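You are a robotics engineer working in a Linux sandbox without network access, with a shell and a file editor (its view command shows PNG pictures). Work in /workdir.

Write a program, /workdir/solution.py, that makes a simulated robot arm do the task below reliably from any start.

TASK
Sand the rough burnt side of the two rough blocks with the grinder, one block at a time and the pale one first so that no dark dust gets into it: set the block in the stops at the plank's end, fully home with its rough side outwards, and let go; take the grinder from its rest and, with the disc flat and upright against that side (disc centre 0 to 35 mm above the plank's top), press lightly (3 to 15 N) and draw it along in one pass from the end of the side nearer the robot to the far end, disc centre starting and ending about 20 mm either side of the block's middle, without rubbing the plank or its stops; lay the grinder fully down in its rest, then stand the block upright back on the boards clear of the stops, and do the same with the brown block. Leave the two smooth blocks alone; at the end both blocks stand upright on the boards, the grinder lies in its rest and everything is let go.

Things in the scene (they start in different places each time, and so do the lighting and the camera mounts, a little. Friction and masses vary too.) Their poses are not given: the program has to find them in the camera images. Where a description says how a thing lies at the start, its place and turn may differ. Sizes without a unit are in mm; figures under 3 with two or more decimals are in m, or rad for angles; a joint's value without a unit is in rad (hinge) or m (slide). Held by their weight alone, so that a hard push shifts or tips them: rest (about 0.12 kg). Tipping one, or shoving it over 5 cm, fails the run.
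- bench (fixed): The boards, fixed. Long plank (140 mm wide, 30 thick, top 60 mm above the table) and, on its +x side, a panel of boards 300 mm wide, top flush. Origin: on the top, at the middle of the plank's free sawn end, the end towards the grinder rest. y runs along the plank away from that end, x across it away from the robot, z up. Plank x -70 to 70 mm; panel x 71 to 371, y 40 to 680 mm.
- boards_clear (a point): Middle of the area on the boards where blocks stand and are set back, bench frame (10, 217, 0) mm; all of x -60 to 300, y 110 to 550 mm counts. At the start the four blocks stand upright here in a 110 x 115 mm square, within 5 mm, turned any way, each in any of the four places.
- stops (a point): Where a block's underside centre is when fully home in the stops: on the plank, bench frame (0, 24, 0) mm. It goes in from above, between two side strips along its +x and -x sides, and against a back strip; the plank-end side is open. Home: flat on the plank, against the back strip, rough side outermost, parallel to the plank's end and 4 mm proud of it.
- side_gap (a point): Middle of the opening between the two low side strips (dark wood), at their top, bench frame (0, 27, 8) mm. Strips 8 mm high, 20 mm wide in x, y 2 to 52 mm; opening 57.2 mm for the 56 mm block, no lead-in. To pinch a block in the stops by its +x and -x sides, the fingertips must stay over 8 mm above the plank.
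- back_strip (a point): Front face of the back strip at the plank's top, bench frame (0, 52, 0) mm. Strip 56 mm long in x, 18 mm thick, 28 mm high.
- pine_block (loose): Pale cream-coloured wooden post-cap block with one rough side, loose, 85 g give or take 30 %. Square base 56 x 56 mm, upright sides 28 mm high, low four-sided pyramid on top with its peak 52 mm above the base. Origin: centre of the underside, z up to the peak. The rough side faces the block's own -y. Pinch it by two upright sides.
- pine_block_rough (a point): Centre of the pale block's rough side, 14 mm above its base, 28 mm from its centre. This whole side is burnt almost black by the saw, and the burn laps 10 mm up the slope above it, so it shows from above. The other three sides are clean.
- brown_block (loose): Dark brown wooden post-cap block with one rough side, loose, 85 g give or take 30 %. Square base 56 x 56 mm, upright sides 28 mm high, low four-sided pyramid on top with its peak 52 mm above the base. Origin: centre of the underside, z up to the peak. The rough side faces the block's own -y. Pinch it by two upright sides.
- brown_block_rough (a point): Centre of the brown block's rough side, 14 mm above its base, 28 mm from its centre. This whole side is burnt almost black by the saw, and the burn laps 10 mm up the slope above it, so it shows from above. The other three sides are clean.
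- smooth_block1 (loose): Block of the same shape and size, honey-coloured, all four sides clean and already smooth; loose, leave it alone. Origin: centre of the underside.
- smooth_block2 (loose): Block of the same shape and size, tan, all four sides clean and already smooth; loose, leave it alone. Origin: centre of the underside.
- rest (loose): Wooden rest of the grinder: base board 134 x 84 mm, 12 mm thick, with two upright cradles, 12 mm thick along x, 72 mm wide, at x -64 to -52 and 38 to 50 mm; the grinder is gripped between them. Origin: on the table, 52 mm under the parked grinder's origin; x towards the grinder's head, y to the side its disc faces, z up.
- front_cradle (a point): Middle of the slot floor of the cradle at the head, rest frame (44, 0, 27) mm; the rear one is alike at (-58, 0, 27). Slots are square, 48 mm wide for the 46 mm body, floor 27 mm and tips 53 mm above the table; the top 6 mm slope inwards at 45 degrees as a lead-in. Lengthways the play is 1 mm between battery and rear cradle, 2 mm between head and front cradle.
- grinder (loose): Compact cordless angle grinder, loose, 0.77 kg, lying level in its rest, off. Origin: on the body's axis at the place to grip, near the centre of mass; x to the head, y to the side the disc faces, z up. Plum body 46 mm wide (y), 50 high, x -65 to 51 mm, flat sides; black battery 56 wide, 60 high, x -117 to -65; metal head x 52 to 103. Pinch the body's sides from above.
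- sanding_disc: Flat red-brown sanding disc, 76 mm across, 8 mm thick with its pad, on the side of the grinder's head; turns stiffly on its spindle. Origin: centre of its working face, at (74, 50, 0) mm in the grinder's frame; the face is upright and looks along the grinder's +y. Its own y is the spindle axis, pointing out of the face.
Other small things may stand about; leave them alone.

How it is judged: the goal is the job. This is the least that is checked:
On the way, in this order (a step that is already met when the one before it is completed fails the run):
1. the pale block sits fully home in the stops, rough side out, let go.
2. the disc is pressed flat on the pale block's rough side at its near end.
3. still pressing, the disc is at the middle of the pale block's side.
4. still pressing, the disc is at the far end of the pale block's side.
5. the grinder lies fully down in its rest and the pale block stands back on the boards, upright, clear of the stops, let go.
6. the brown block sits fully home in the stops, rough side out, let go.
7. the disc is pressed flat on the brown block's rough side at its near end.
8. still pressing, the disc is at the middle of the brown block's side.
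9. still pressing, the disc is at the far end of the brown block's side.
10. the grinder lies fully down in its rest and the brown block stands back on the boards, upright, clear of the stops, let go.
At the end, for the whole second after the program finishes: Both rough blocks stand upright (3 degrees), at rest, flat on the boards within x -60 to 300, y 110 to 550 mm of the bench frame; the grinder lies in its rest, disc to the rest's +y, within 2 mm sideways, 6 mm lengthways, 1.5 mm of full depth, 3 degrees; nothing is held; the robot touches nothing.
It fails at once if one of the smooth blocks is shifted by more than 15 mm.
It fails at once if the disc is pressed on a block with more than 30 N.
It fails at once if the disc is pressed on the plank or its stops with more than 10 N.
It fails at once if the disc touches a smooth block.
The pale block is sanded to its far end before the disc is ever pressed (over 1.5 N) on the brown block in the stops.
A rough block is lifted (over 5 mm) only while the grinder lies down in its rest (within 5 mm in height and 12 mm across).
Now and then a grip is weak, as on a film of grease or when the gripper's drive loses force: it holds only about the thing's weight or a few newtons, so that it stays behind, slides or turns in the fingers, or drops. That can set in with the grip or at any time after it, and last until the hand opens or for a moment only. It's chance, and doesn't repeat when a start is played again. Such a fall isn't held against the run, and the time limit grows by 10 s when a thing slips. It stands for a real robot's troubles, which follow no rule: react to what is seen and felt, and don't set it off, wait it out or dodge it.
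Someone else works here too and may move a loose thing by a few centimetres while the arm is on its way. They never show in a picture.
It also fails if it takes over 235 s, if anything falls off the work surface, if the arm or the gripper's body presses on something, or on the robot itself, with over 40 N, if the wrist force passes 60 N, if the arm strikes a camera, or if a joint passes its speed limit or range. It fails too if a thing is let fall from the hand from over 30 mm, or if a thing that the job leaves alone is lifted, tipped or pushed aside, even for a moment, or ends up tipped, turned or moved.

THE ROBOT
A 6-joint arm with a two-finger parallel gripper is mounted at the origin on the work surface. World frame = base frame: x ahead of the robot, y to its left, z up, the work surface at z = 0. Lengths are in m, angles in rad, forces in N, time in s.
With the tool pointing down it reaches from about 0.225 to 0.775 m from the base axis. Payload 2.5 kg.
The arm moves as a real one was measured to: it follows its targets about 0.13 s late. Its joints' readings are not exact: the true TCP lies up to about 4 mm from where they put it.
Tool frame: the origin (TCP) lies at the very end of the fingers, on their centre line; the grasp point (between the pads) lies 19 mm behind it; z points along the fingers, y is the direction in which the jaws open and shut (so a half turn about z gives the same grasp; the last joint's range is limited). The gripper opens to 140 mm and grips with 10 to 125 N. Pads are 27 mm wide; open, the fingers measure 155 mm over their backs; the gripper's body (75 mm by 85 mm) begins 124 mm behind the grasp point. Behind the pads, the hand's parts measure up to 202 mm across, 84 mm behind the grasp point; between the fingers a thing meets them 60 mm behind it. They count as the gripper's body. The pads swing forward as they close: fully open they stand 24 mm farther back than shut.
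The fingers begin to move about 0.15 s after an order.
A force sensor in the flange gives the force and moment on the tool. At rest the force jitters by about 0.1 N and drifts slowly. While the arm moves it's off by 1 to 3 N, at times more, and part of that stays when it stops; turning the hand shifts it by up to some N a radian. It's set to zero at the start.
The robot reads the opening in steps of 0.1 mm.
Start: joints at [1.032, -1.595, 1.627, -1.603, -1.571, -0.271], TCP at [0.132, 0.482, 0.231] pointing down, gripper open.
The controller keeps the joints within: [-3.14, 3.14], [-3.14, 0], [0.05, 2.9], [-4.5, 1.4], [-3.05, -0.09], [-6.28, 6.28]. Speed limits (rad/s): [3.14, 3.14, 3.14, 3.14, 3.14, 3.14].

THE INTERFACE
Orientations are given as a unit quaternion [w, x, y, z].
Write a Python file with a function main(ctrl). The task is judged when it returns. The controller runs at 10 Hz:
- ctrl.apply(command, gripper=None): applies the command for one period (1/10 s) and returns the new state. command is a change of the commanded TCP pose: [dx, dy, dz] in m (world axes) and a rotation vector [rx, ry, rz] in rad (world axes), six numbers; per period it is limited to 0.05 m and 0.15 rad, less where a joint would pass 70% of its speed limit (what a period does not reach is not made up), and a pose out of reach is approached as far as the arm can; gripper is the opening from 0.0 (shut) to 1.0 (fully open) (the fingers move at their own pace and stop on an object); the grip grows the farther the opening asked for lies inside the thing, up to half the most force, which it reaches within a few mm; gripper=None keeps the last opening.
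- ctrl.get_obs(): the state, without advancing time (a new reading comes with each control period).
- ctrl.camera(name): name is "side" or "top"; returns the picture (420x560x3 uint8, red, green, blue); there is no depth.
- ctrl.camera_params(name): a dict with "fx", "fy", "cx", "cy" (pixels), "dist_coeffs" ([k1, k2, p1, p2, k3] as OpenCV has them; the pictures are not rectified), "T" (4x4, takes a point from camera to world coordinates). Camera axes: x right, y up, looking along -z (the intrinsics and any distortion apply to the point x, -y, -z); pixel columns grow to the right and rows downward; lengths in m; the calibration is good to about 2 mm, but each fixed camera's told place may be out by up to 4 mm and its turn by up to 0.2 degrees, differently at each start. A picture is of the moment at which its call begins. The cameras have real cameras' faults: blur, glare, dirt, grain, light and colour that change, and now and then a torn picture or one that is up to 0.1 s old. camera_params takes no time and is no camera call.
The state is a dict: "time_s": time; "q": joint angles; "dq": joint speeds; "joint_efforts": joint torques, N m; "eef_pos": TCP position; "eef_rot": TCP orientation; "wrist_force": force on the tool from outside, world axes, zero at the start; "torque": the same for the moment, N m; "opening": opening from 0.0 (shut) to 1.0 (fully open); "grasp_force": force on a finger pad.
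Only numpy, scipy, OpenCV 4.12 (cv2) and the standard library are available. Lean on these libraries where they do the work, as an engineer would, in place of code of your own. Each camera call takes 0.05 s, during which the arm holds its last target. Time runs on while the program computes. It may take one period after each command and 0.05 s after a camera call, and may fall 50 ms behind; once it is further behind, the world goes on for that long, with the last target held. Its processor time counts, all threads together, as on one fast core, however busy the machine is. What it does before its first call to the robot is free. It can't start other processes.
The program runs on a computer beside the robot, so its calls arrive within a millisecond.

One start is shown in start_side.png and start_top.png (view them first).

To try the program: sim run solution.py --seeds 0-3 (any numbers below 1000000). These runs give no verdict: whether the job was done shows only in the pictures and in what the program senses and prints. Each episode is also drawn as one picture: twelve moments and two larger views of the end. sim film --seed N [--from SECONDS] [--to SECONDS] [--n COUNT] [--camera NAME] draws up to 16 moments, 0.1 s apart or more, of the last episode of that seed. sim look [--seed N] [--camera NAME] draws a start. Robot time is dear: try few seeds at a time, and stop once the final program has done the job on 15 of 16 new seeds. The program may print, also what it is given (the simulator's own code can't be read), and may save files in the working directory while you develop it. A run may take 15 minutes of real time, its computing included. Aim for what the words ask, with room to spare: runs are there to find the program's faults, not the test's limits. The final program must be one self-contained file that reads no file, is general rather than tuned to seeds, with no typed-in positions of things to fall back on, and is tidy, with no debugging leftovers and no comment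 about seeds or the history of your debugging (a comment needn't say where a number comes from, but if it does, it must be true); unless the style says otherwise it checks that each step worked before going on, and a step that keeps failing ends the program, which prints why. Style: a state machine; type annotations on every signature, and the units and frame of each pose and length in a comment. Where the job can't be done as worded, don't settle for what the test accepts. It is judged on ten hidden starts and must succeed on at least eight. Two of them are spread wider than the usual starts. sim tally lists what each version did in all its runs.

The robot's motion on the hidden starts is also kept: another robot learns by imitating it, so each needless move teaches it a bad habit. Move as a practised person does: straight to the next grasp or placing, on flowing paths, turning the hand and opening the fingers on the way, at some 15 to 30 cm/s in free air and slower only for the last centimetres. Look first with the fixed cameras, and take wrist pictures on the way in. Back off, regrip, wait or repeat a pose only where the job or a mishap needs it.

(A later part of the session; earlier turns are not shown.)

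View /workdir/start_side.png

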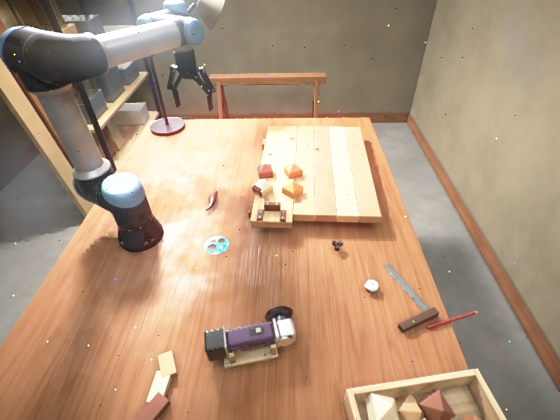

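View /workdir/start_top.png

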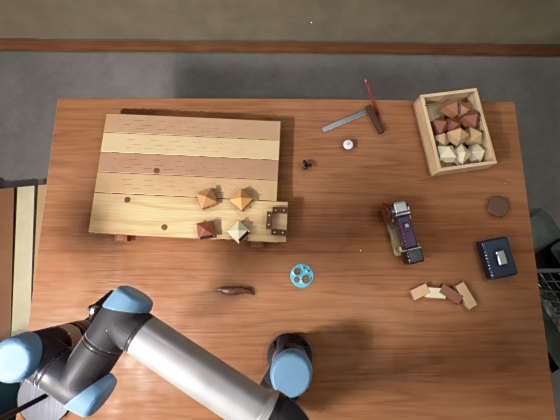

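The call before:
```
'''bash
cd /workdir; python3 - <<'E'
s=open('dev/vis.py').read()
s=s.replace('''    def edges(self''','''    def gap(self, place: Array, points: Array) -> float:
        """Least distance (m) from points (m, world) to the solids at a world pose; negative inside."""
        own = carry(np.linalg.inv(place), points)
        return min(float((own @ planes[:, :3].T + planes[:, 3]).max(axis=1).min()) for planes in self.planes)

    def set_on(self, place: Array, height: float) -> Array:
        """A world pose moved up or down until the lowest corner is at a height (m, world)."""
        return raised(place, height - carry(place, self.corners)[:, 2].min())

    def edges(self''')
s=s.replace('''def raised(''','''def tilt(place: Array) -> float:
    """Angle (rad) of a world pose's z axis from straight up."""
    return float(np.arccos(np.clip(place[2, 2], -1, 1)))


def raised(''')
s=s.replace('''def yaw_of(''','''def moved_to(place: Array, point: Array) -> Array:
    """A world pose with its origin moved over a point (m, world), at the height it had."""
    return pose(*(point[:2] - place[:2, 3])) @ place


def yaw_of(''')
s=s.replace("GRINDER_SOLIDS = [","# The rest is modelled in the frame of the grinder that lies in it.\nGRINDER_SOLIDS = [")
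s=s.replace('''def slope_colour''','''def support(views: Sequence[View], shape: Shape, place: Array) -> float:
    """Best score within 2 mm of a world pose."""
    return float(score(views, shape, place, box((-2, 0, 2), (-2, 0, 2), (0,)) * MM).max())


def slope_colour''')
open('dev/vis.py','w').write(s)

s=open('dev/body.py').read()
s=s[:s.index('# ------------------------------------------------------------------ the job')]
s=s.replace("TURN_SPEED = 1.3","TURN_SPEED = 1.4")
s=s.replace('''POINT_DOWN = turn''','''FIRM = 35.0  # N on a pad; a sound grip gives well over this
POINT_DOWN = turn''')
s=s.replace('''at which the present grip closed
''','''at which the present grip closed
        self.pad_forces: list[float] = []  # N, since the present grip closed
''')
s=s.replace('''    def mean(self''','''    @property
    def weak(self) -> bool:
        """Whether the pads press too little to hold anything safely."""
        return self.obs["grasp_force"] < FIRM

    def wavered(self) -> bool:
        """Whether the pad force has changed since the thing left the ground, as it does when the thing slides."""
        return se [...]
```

```text
seed 1: stopped at 255.01 s: out of time (255.01 s, 12.12 s of it while the program computed)
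  peaks (forces smoothed over 0.04 s; joint_speed as a share of its limit): {'wrist_N': 20.44, 'joint_speed': 0.51}
     SURVEY
     burn pale [ 0.92  0.   -0.01  0.06]
     burn brown [0.02 0.03 0.44 0.01]
     PICK_BLOCK
      4.6 SEAT_BLOCK
      8.1 strip 4.6 7.9 3.1
      10.3 back 12.3 8.2 9.9
      10.9 plank [-0.7, -0.0, -0.0, -0.0, -0.1, 0.0] 0.8 -0.09
      11.2 PICK_GRINDER
      14.7 regrip 45.4 63.14771563388604
      15.3 regrip 45.6 63.99539491922102
      15.9 regrip 45.8 64.01342788781733
      16.4 lift 23 0.32 0.44
      16.4 SAND
      18.7 face -0.9 2.7
      21.9 pass [5.4, 5.8, 5.9, 5.9, 5.9, 6.0, 6.4, 6.2, 6.4, 6.9, 6.8, 6.8, 6.7, 6.6, 6.5, 6.4, 6.3, 6.1, 5.9, 5.8, 5.6, 5.4, 5.2, 5.0, 4.8, 4.7, 4.5, 4.4, 4.4, 4.5, 4.7, 5.0] 2.6
      21.9 PARK_GRINDER
      25.6 parked [-0.5, -0.2, -0.1, 0.0, -0.1, 0.0] 9.8
      25.9 PICK_BLOCK
      28.9 STAND_BLOCK
      34.5 stood [0.0, -0.1, 9.5, 0.0, 0.0, -0.0] 28.6
      34.8 LOOK_AGAIN
      37.8 found grinder [0.48] [-1.0, 1.1, -5.2, -94.9, -3.7, 4.6]
      37.8 found block 0.44 [172.9, 158.6, 0.0, 0.0, 0.0, -0.1] 0
      37.8 PICK_GRINDER
    37.8 s, PICK_GRINDER: the grinder lies on its side
      37.8 RECOVER
      39.3 LOOK_AGAIN
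      39.6 found grinder [0.54] [-0.9, 2.5, -6.0, -8.2, -1.1, 4.3]
      39.6 found block 0.42 [172.9, 160.0, 0.0, 0.0, 0.0, 0.9] 0
      39.6 PICK_GRINDER
      46.3 regrip 49.2 61.13029704865767
      47.6 PARK_GRINDER
      48.1 rest 0.41 [-1.4, -1.7, 0.0, 0.0, 0.0, 1.6]
      52.2 parked [-0.0, -0.1, -1.8, 0.0, -0.0, -0.0] 16.7
      52.5 LOOK_AGAIN
      55.8 found grinder [0.51] [-1.2, 4.4, -8.7, -92.8, 0.9, -2.2]
      55.8 found block 0.42 [172.9, 161.1, 0.0, 0.0, 0.0, 1.1] 0
      55.8 PICK_GRINDER
    55.8 s, PICK_GRINDER: the grinder lies on its side
      55.8 RECOVER
      57.5 LOOK_AGAIN
      57.8 found grinder [0.53] [-1.4, 5.1, -7.7, -5.9, -0.8, -1.9]
      57.8 found block 0.42 [172.9, 161.5, 0.0, 0.0, 0.0, 1.3] 0
      57.8 PICK_GRINDER
      64.5 regrip 47.7 60.18005226567766
      65.1 regrip 47.7 61.075808595600165
      65.7 regrip 47.5 61.13384941624645
      66.3 PARK_GRINDER
      66.7 rest 0.37 [-0.3, -2.5, 0.0, 0.0, 0.0, -6.1]
      69.2 parked [-0.3, -0.0, -20.1, 0.0, -0.1, 0.0] 8.2
      69.9 caught 20.1 [-1.3 -1.4  9.5] [52. 16.]
      71.1 parked [-0.4, -0.1, -20.0, 0.0, -0.1, 0.0] 9.2
      71.8 caught 20.0 [-2.3  0.3  9.9] [ 23. -17.]
      72.9 parked [-0.3, -0.1, -20.0, 0.0, -0.1, -0.0] 9.0
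      73.6 caught 20.0 [-3.4  0.  10.5] [ 47. -16.]
      74.9 parked [-0.1, -0.2, -18.9, 0.0, -0.0, -0.0] 11.1
      75.6 caught 18.9 [ 1.1  0.8 10. ] [-45.  10.]
      78.9 parked [0.1, 0.0, 7.0, -0.0, 0.0, -0.0] 13.7
      79.2 LOOK_AGAIN
      82.5 found grinder [0.49] [2.7, 7.2, -8.7, -4.2, -1.3, -1.1]
      82.5 found block 0.41 [172.8, 161.5, 0.0, 0.0, 0.0, 1.3] 0
      82.5 PICK_GRINDER
      89.1 regrip 46.6 60.7885901753707
      89.7 regrip 46.6 61.67251485734596
      90.3 regrip 46.5 61.7971583389609
      90.9 PARK_GRINDER
      91.3 rest 0.39 [0.3, 1.8, 0.0, 0.0, 0.0, 0.2]
      95.6 parked [-0.1, -0.0, 0.4, -0.0, -0.0, -0.0] 11.0
      95.9 LOOK_AGAIN
      99.2 found grinder [0.51] [-1.3, 3.8, -7.4, -6.0, -1.2, -1.4]
      99.2 found block 0.41 [173.0, 161.6, 0.0, 0.0, 0.0, 1.1] 0
      99.2 PICK_GRINDER
      106.2 regrip 47.7 61.01588159850376
      106.8 regrip 47.7 61.308666946915764
      107.4 regrip 47.5 61.39743241194083
      108.0 PARK_GRINDER
      108.4 rest 0.36 [0.9, -1.5, 0.0, 0.0, 0.0, -5.2]
      112.5 parked [-0.1, 0.0, -1.7, -0.0, -0.0, -0.0] 8.9
      112.8 LOOK_AGAIN
      116.1 found grinder [0.52] [-2.1, 7.3, -11.7, 3.5, 1.0, -0.8]
      116.1 found block 0.43 [173.0, 161.5, 0.0, 0.0, 0.0, 1.2] 0
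      116.1 PICK_GRINDER
      123.5 PARK_GRINDER
      123.9 rest 0.36 [-0.0, 0.8, 0.0, 0.0, 0.0, -1.8]
      126.9 parked [-0.3, -0.2, -12.5, 0.0, -0.0, 0.0] 15.1
      127.6 caught 12.5 [ 1.5  0.4 12.6] [-63. -21.]
      131.6 parked [-0.4, -0.2, 11.2, 0.0, -0.1, -0.0] 12.5
      131.9 LOOK_AGAIN
      135.2 found grinder [0.51] [-2.4, 7.0, -7.9, -4.7, -0.9, -0.2]
      135.2 found block 0.41 [173.0, 161.6, 0.0, 0.0, 0.0, 1.1] 0
      135.2 PICK_GRINDER
      142.0 regrip 46.7 61.83422972576409
      142.6 regrip 46.7 61.945811699015394
      143.2 regrip 46.7 61.82061118121965
      143.8 PARK_GRINDER
      144.2 rest 0.37 [-0.2, 2.2, 0.0, 0.0, 0.0, -1.2]
      148.3 parked [0.1, -0.1, -2.0, 0.0, 0.0, -0.0] 19.8
      148.6 LOOK_AGAIN
      151.9 found grinder [0.52] [-3.7, 8.1, -12.4, 2.7, 1.5, -0.2]
      151.9 found block 0.41 [172.9, 161.6, 0.0, 0.0, 0.0, 1.4] 0
      151.9 PICK_GRINDER
      158.9 PARK_GRINDER
      159.3 rest 0.34 [-8.6, -1.6, 0.0, 0.0, 0.0, 6.4]
      162.4 parked [-0.4, -0.2, -13.4, 0.0, -0.1, -0.0] 8.9
      163.1 caught 13.4 [-0.2  0.9 11.8] [-52.  -4.]
      165.0 parked [-0.2, -0.1, -12.7, 0.0, -0.0, 0.0] 18.0
      165.7 caught 12.7 [-1.   1.9 15.4] [-50. -11.]
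      167.6 parked [-0.3, -0.1, -12.6, 0.0, -0.0, -0.0] 17.7
      168.3 caught 12.6 [-2.6  2.8 15.8] [-50. -23.]
      170.3 parked [-0.3, -0.1, -12.6, 0.0, -0.0, -0.0] 17.1
      171.0 caught 12.6 [-3.1  2.9 17.4] [-40. -30.]
      173.0 parked [-0.3, -0.1, -12.5, 0.0, -0.0, 0.0] 17.0
      173.7 caught 12.5 [-3.4  1.8 17.4] [-33.  -8.]
      175.6 parked [-0.3, -0.1, -12.5, 0.0, -0.1, 0.0] 14.4
      176.3 caught 12.5 [-3.1  3.1 14.9] [-38. -41.]
    176.9 s, PARK_GRINDER: the grinder keeps catching on the cradles
      176.9 RECOVER
      177.2 PARK_GRINDER
      178.1 rest 0.37 [5.9, -1.1, 0.0, 0.0, 0.0, -7.0]
      181.3 parked [-0.1, -0.2, -12.7, 0.0, -0.0, -0.0] 17.7
      182.0 caught 12.7 [-0.2  2.1 16.4] [-62. -18.]
      186.1 parked [-0.2, -0.1, 11.9, 0.0, -0.0, -0.0] 16.7
      186.4 LOOK_AGAIN
      189.7 found grinder [0.51] [-2.7, 10.7, -11.9, 4.1, 0.2, -0.1]
      189.7 found block 0.41 [172.9, 161.6, 0.0, 0.0, 0.0, 1.4] 0
      189.7 PICK_GRINDER
      196.5 regrip 45.6 63.928273530996194
      197.1 regrip 45.7 64.43482107551063
      197.7 regrip 45.7 64.40761213293172
      198.3 PARK_GRINDER
      198.7 rest 0.37 [0.1, 2.3, 0.0, 0.0, 0.0, -1.5]
      201.3 parked [0.3, -0.3, -20.0, 0.0, -0.1, -0.0] 8.8
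      202.0 caught 20.0 [ 0.1  0.9 10.4] [-17.  28.]
      203.2 parked [0.3, -0.3, -20.1, 0.0, -0.0, -0.0] 12.1
      203.9 caught 20.1 [-1.3  2.8 12.7] [-25.  -4.]
      205.0 parked [0.2, -0.3, -20.0, 0.0, -0.1, 0.0] 10.3
      205.7 caught 20.0 [-1.5  1.8 11.8] [-24.   5.]
      206.8 parked [0.2, -0.3, -20.0, 0.0, -0.1, 0.0] 10.3
      207.5 caught 20.0 [-0.6  1.8 11.9] [-54.   1.]
      208.6 parked [0.4, -0.3, -20.1, 0.0, -0.0, -0.0] 8.1
      209.3 caught 20.1 [-0.1  1.7 10.4] [-24. -11.]
      210.4 parked [0.3, -0.2, -20.1, 0.0, -0.1, -0.0] 9.7
      211.1 caught 20.1 [0.8 1.1 9.5] [-52. -29.]
    211.7 s, PARK_GRINDER: the grinder keeps catching on the cradles
      211.7 RECOVER
      212.0 PARK_GRINDER
      212.8 rest 0.31 [-1.8, 4.3, 0.0, 0.0, 0.0, -4.9]
      217.3 parked [-0.3, -0.3, 4.0, 0.0, -0.0, -0.0] 10.2
      217.6 LOOK_AGAIN
      220.9 found grinder [0.5] [-2.1, 4.9, -9.4, -3.1, -0.2, 0.2]
      220.9 found block 0.42 [173.0, 161.4, 0.0, 0.0, 0.0, 1.1] 0
      220.9 PICK_GRINDER
      228.0 regrip 45.7 62.83655211026655
      228.6 regrip 45.8 62.82112753528054
      229.2 regrip 45.7 62.764430079987505
      229.8 PARK_GRINDER
      230.2 rest 0.33 [0.3, 0.0, 0.0, 0.0, 0.0, -0.1]
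      234.4 parked [-0.4, -0.1, -0.3, 0.0, -0.1, -0.0] 11.1
      234.7 LOOK_AGAIN
      238.0 found grinder [0.53] [-4.2, 5.5, -9.8, -2.9, -0.1, -0.5]
      238.0 found block 0.4 [172.9, 161.4, 0.0, 0.0, 0.0, 1.2] 0
      238.0 PICK_GRINDER
      244.8 regrip 45.6 63.065783956526644
      245.4 regrip 45.7 62.982270902211894
      246.0 regrip 45.7 62.941795653505324
      246.6 PARK_GRINDER
      247.0 rest 0.31 [-1.3, 2.7, 0.0, 0.0, 0.0, -0.7]
      251.3 parked [-0.4, -0.1, -0.3, 0.0, -0.1, -0.0] 13.6
      251.6 LOOK_AGAIN
    log 052598
seed 5: ran (82.03 s, 1.88 s of it while the program computed)
  peaks (forces smoothed over 0.04 s; joint_speed as a share of its limit): {'wrist_N': 12.2, 'joint_speed': 0.52}
     SURVEY
     burn pale [1.45 0.01 0.04 0.02]
     burn brown [0.04 0.03 0.53 0.07]
     PICK_BLOCK
      4.1 SEAT_BLOCK
      8.1 strip 4.0 4.0 0.9
      9.4 back -2.3 9.6 5.8
      10.0 plank [-0.5, 0.1, 0.2, -0.0, -0.1, 0.0] 1.6 0.06
      10.3 PICK_GRINDER
      14.4 lift 23 0.18 0.48
      14.4 SAND
      17.4 face 0.3 3.1
      20.6 pass [7.2, 8.0, 8.1, 8.1, 8.1, 8.2, 8.2, 8.1, 8.0, 7.9, 7.9, 7.7, 7.9, 7.9, 7.8, 7.7, 7.7, 7.6, 7.5, 7.6, 7.8, 7.6, 7.7, 7.6, 7.8, 7.7, 7.6, 7.5, 7.7, 7.7, 7.7, 7.7] 1.3
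      20.6 PARK_GRINDER
      24.9 parked [-0.4, -0.3, -0.1, 0.1, -0.1, 0.0] 8.6
      25.2 PICK_BLOCK
      28.6 STAND_BLOCK
      31.5 stood [0.0, -0.1, -0.2, 0.0, -0.0, 0.0] 8.4
      31.8 PICK_BLOCK
      34.7 regrip 53.6 61.20936917281142
      35.4 regrip 53.6 61.147484489347335
      36.1 regrip 53.7 61.09439683459641
      36.1 SEAT_BLOCK
      40.2 strip 0.7 6.7 2.1
      41.1 back -13.8 16.9 3.1
      41.7 plank [-0.4, 0.2, -0.1, 0.1, -0.1, 0.0] -0.2 -0.24
    41.7 s, SEAT_BLOCK: the block is not flat and square in the stops
      41.7 RECOVER
      41.7 STAND_BLOCK
      45.9 stood [0.0, 0.2, -0.1, -0.0, -0.0, 0.0] 8.0
      46.2 LOOK_AGAIN
      48.2 found grinder [0.54] [-0.5, 0.7, -2.2, -1.8, -0.1, 0.1]
      48.2 found block 0.59 [1.8, 255.0, 0.0, 0.0, 0.0, 2.5] 0
      48.2 burn brown [1.14 0.05 0.05 0.1 ]
      48.2 PICK_BLOCK
      53.7 SEAT_BLOCK
      56.5 strip -0.3 6.3 2.9
      57.7 back -1.3 7.2 3.9
      58.3 plank [-0.5, 0.2, 0.1, -0.0, -0.1, 0.0] 1.1 -0.02
      58.6 PICK_GRINDER
      62.6 lift 23 0.27 0.47
      62.6 SAND
      65.2 face 0.2 3.5
      68.4 pass [7.6, 8.3, 8.4, 8.4, 8.4, 8.3, 8.3, 8.2, 8.2, 8.2, 8.1, 8.1, 8.1, 8.1, 8.1, 7.9, 7.9, 8.0, 8.0, 8.0, 7.8, 7.7, 7.7, 7.7, 7.7, 7.7, 7.6, 7.7, 7.6, 7.7, 7.8, 7.8] 1.2
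      68.4 PARK_GRINDER
      72.8 parked [-0.4, -0.3, -0.1, 0.1, -0.1, 0.0] 8.6
      73.1 PICK_BLOCK
      76.5 STAND_BLOCK
      79.4 stood [0.0, -0.1, -0.1, 0.0, -0.0, 0.0] 8.6
      79.7 CHECK_END
    Both blocks sanded and stood back after 80.6 s.
    log 944080
seed 11: ran (69.21 s, 1.81 s of it while the program computed)
  peaks (forces smoothed over 0.04 s; joint_speed as a share of its limit): {'wrist_N': 12.27, 'joint_speed': 0.52}
     SURVEY
     burn pale [ 0.68 -0.   -0.    0.01]
     burn brown [0.02 0.01 0.02 0.37]
     PICK_BLOCK
      4.6 SEAT_BLOCK
      8.0 strip 5.1 3.3 0.5
      9.8 back 3.4 10.0 8.3
      10.4 plank [-0.6, 0.1, 0.2, -0.0, -0.1, 0.0] 2.0 0.09
      10.7 PICK_GRINDER
      14.8 lift 23 0.27 0.46
      14.8 SAND
      17.7 face -1.0 2.6
      20.9 pass [5.6, 5.9, 5.9, 5.9, 5.9, 6.1, 6.3, 6.6, 6.8, 7.0, 7.1, 7.2, 7.3, 7.3, 7.3, 7.3, 7.3, 7.3, 7.2, 7.2, 7.2, 7.2, 7.1, 7.1, 7.1, 7.0, 7.1, 7.0, 6.9, 7.0, 7.1, 7.2] 1.8
      20.9 PARK_GRINDER
      25.2 parked [-0.4, -0.3, -0.0, 0.1, -0.1, -0.0] 10.5
      25.5 PICK_BLOCK
      28.9 STAND_BLOCK
      31.4 stood [0.0, -0.1, -0.2, 0.0, -0.0, -0.0] 8.4
      31.8 PICK_BLOCK
      34.3 SEAT_BLOCK
      37.2 strip 0.1 3.2 0.4
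      38.8 back 0.8 9.8 8.3
      39.4 plank [0.6, -0.2, 0.1, 0.0, 0.1, 0.0] 2.4 0.07
      39.7 PICK_GRINDER
      43.8 lift 23 0.27 0.46
      43.8 SAND
      46.2 face -0.9 2.1
      49.5 pass [5.0, 5.4, 5.5, 5.5, 5.6, 5.6, 5.9, 6.1, 6.4, 6.5, 6.6, 6.7, 6.7, 6.8, 6.8, 6.8, 6.8, 6.8, 6.8, 6.7, 6.8, 6.8, 6.8, 6.8, 6.7, 6.6, 6.7, 6.6, 6.6, 6.6, 6.8, 6.9] 2.1
      49.5 PARK_GRINDER
      53.9 parked [-0.4, -0.3, -0.0, 0.1, -0.1, -0.0] 10.0
      54.2 PICK_BLOCK
      57.5 STAND_BLOCK
      63.3 stood [-0.0, -0.4, 9.6, 0.1, -0.0, -0.0] 6.0
      63.6 LOOK_AGAIN
      66.6 found grinder [0.54] [-0.9, 0.2, -1.9, 0.1, 0.5, 2.7]
      66.6 found block 0.64 [181.5, 150.7, 0.0, 0.0, 0.0, 1.0] 0
      66.6 CHECK_END
    Both blocks sanded and stood back after 66.6 s.
    log 753980
seed 6: ran (98.49 s, 4.19 s of it while the program computed)
  peaks (forces smoothed over 0.04 s; joint_speed as a share of its limit): {'wrist_N': 23.17, 'joint_speed': 0.54}
     SURVEY
     burn pale [0.   0.97 0.07 0.09]
     burn brown [ 0.13 -0.09  0.78  0.03]
     PICK_BLOCK
      4.5 SEAT_BLOCK
    5.0 s, SEAT_BLOCK: it slid out of the fingers
      5.0 RECOVER
      5.6 LOOK_AGAIN
      7.2 found grinder [0.49] [-0.1, -2.0, 3.1, -5.5, -0.0, 0.2]
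      7.2 found block 0.62 [-47.0, 164.9, 0.0, 0.0, 0.0, 102.4] 0
      7.2 burn pale [ 1.26  0.04  0.01 -0.03]
      7.2 PICK_GRINDER
      14.2 regrip 46.1 59.57922455134849
      14.8 regrip 46.5 59.58535272306108
      15.4 regrip 46.5 59.59283444944276
      15.9 PARK_GRINDER
      16.3 rest 0.39 [-0.4, -2.2, 0.0, 0.0, 0.0, 1.2]
      20.0 parked [-0.0, 0.1, -4.4, -0.0, 0.0, -0.0] 21.9
      20.3 LOOK_AGAIN
      23.3 found grinder [0.49] [0.5, -0.2, 1.0, -2.3, -0.4, -0.7]
      23.3 found block 0.62 [-47.0, 164.8, 0.0, 0.0, 0.0, 102.4] 0
      23.3 burn pale [1.21 0.05 0.02 0.  ]
      23.3 PICK_BLOCK
      28.8 SEAT_BLOCK
      32.7 strip 3.0 2.6 0.4
      34.8 back 3.6 14.8 4.6
      35.3 plank [0.4, 0.0, -0.2, 0.0, 0.1, 0.0] 1.6 0.01
      35.6 PICK_GRINDER
      39.3 lift 23 0.18 0.43
      39.3 SAND
      41.8 face 1.2 3.7
      45.0 pass [7.6, 7.8, 7.7, 7.7, 7.8, 7.8, 7.9, 7.9, 8.0, 8.0, 8.1, 8.1, 8.1, 8.0, 8.1, 8.1, 8.0, 8.0, 8.0, 8.0, 8.0, 8.1, 8.1, 8.0, 8.0, 8.1, 8.1, 8.2, 8.1, 8.1, 8.1, 8.1] 1.1
      45.0 PARK_GRINDER
      48.9 parked [0.1, 0.0, 0.2, -0.0, 0.0, -0.0] 24.6
      49.1 PICK_BLOCK
      52.3 STAND_BLOCK
      54.8 stood [-0.0, 0.0, 0.0, 0.0, 0.0, -0.0] 8.1
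      55.1 PICK_BLOCK
      57.4 SEAT_BLOCK
    60.2 s, SEAT_BLOCK: the block slipped between the pads
      60.2 RECOVER
      60.2 STAND_BLOCK
      63.5 stood [0.0, -0.0, -4.7, -0.0, 0.0, -0.0] 4.8
      63.8 LOOK_AGAIN
      66.3 found grinder [0.46] [0.4, -0.8, 1.7, -1.1, -0.7, -0.7]
      66.3 found block 0.61 [111.4, 146.1, 0.0, 0.0, 0.0, -0.1] 0
      66.3 burn brown [ 1.68 -0.04  0.04  0.  ]
      66.3 PICK_BLOCK
      72.2 SEAT_BLOCK
      74.8 strip 0.0 3.7 0.5
      76.1 back -0.4 7.0 8.5
      76.7 plank [-0.5, -0.0, 0.2, 0.0, -0.1, 0.0] 2.2 0.08
      77.0 PICK_GRINDER
      80.9 lift 23 0.18 0.44
      80.9 SAND
      82.9 face -0.2 5.8
      86.1 pass [9.0, 8.4, 8.4, 8.4, 8.4, 8.4, 8.1, 8.2, 8.0, 8.1, 8.2, 8.2, 8.1, 8.1, 8.2, 8.2, 8.3, 8.3, 8.3, 8.3, 8.3, 8.2, 8.3, 8.3, 8.3, 8.3, 8.2, 8.2, 8.2, 8.1, 8.1, 8.1] 1.0
      86.1 PARK_GRINDER
      89.7 parked [-0.5, -0.3, -0.1, 0.0, -0.1, -0.0] 9.1
      90.0 PICK_BLOCK
      93.2 STAND_BLOCK
      95.9 stood [-0.0, -0.0, -0.2, 0.0, -0.0, -0.0] 8.5
      96.2 CHECK_END
    Both blocks sanded and stood back after 97.1 s.
    log 749179
4 run
```

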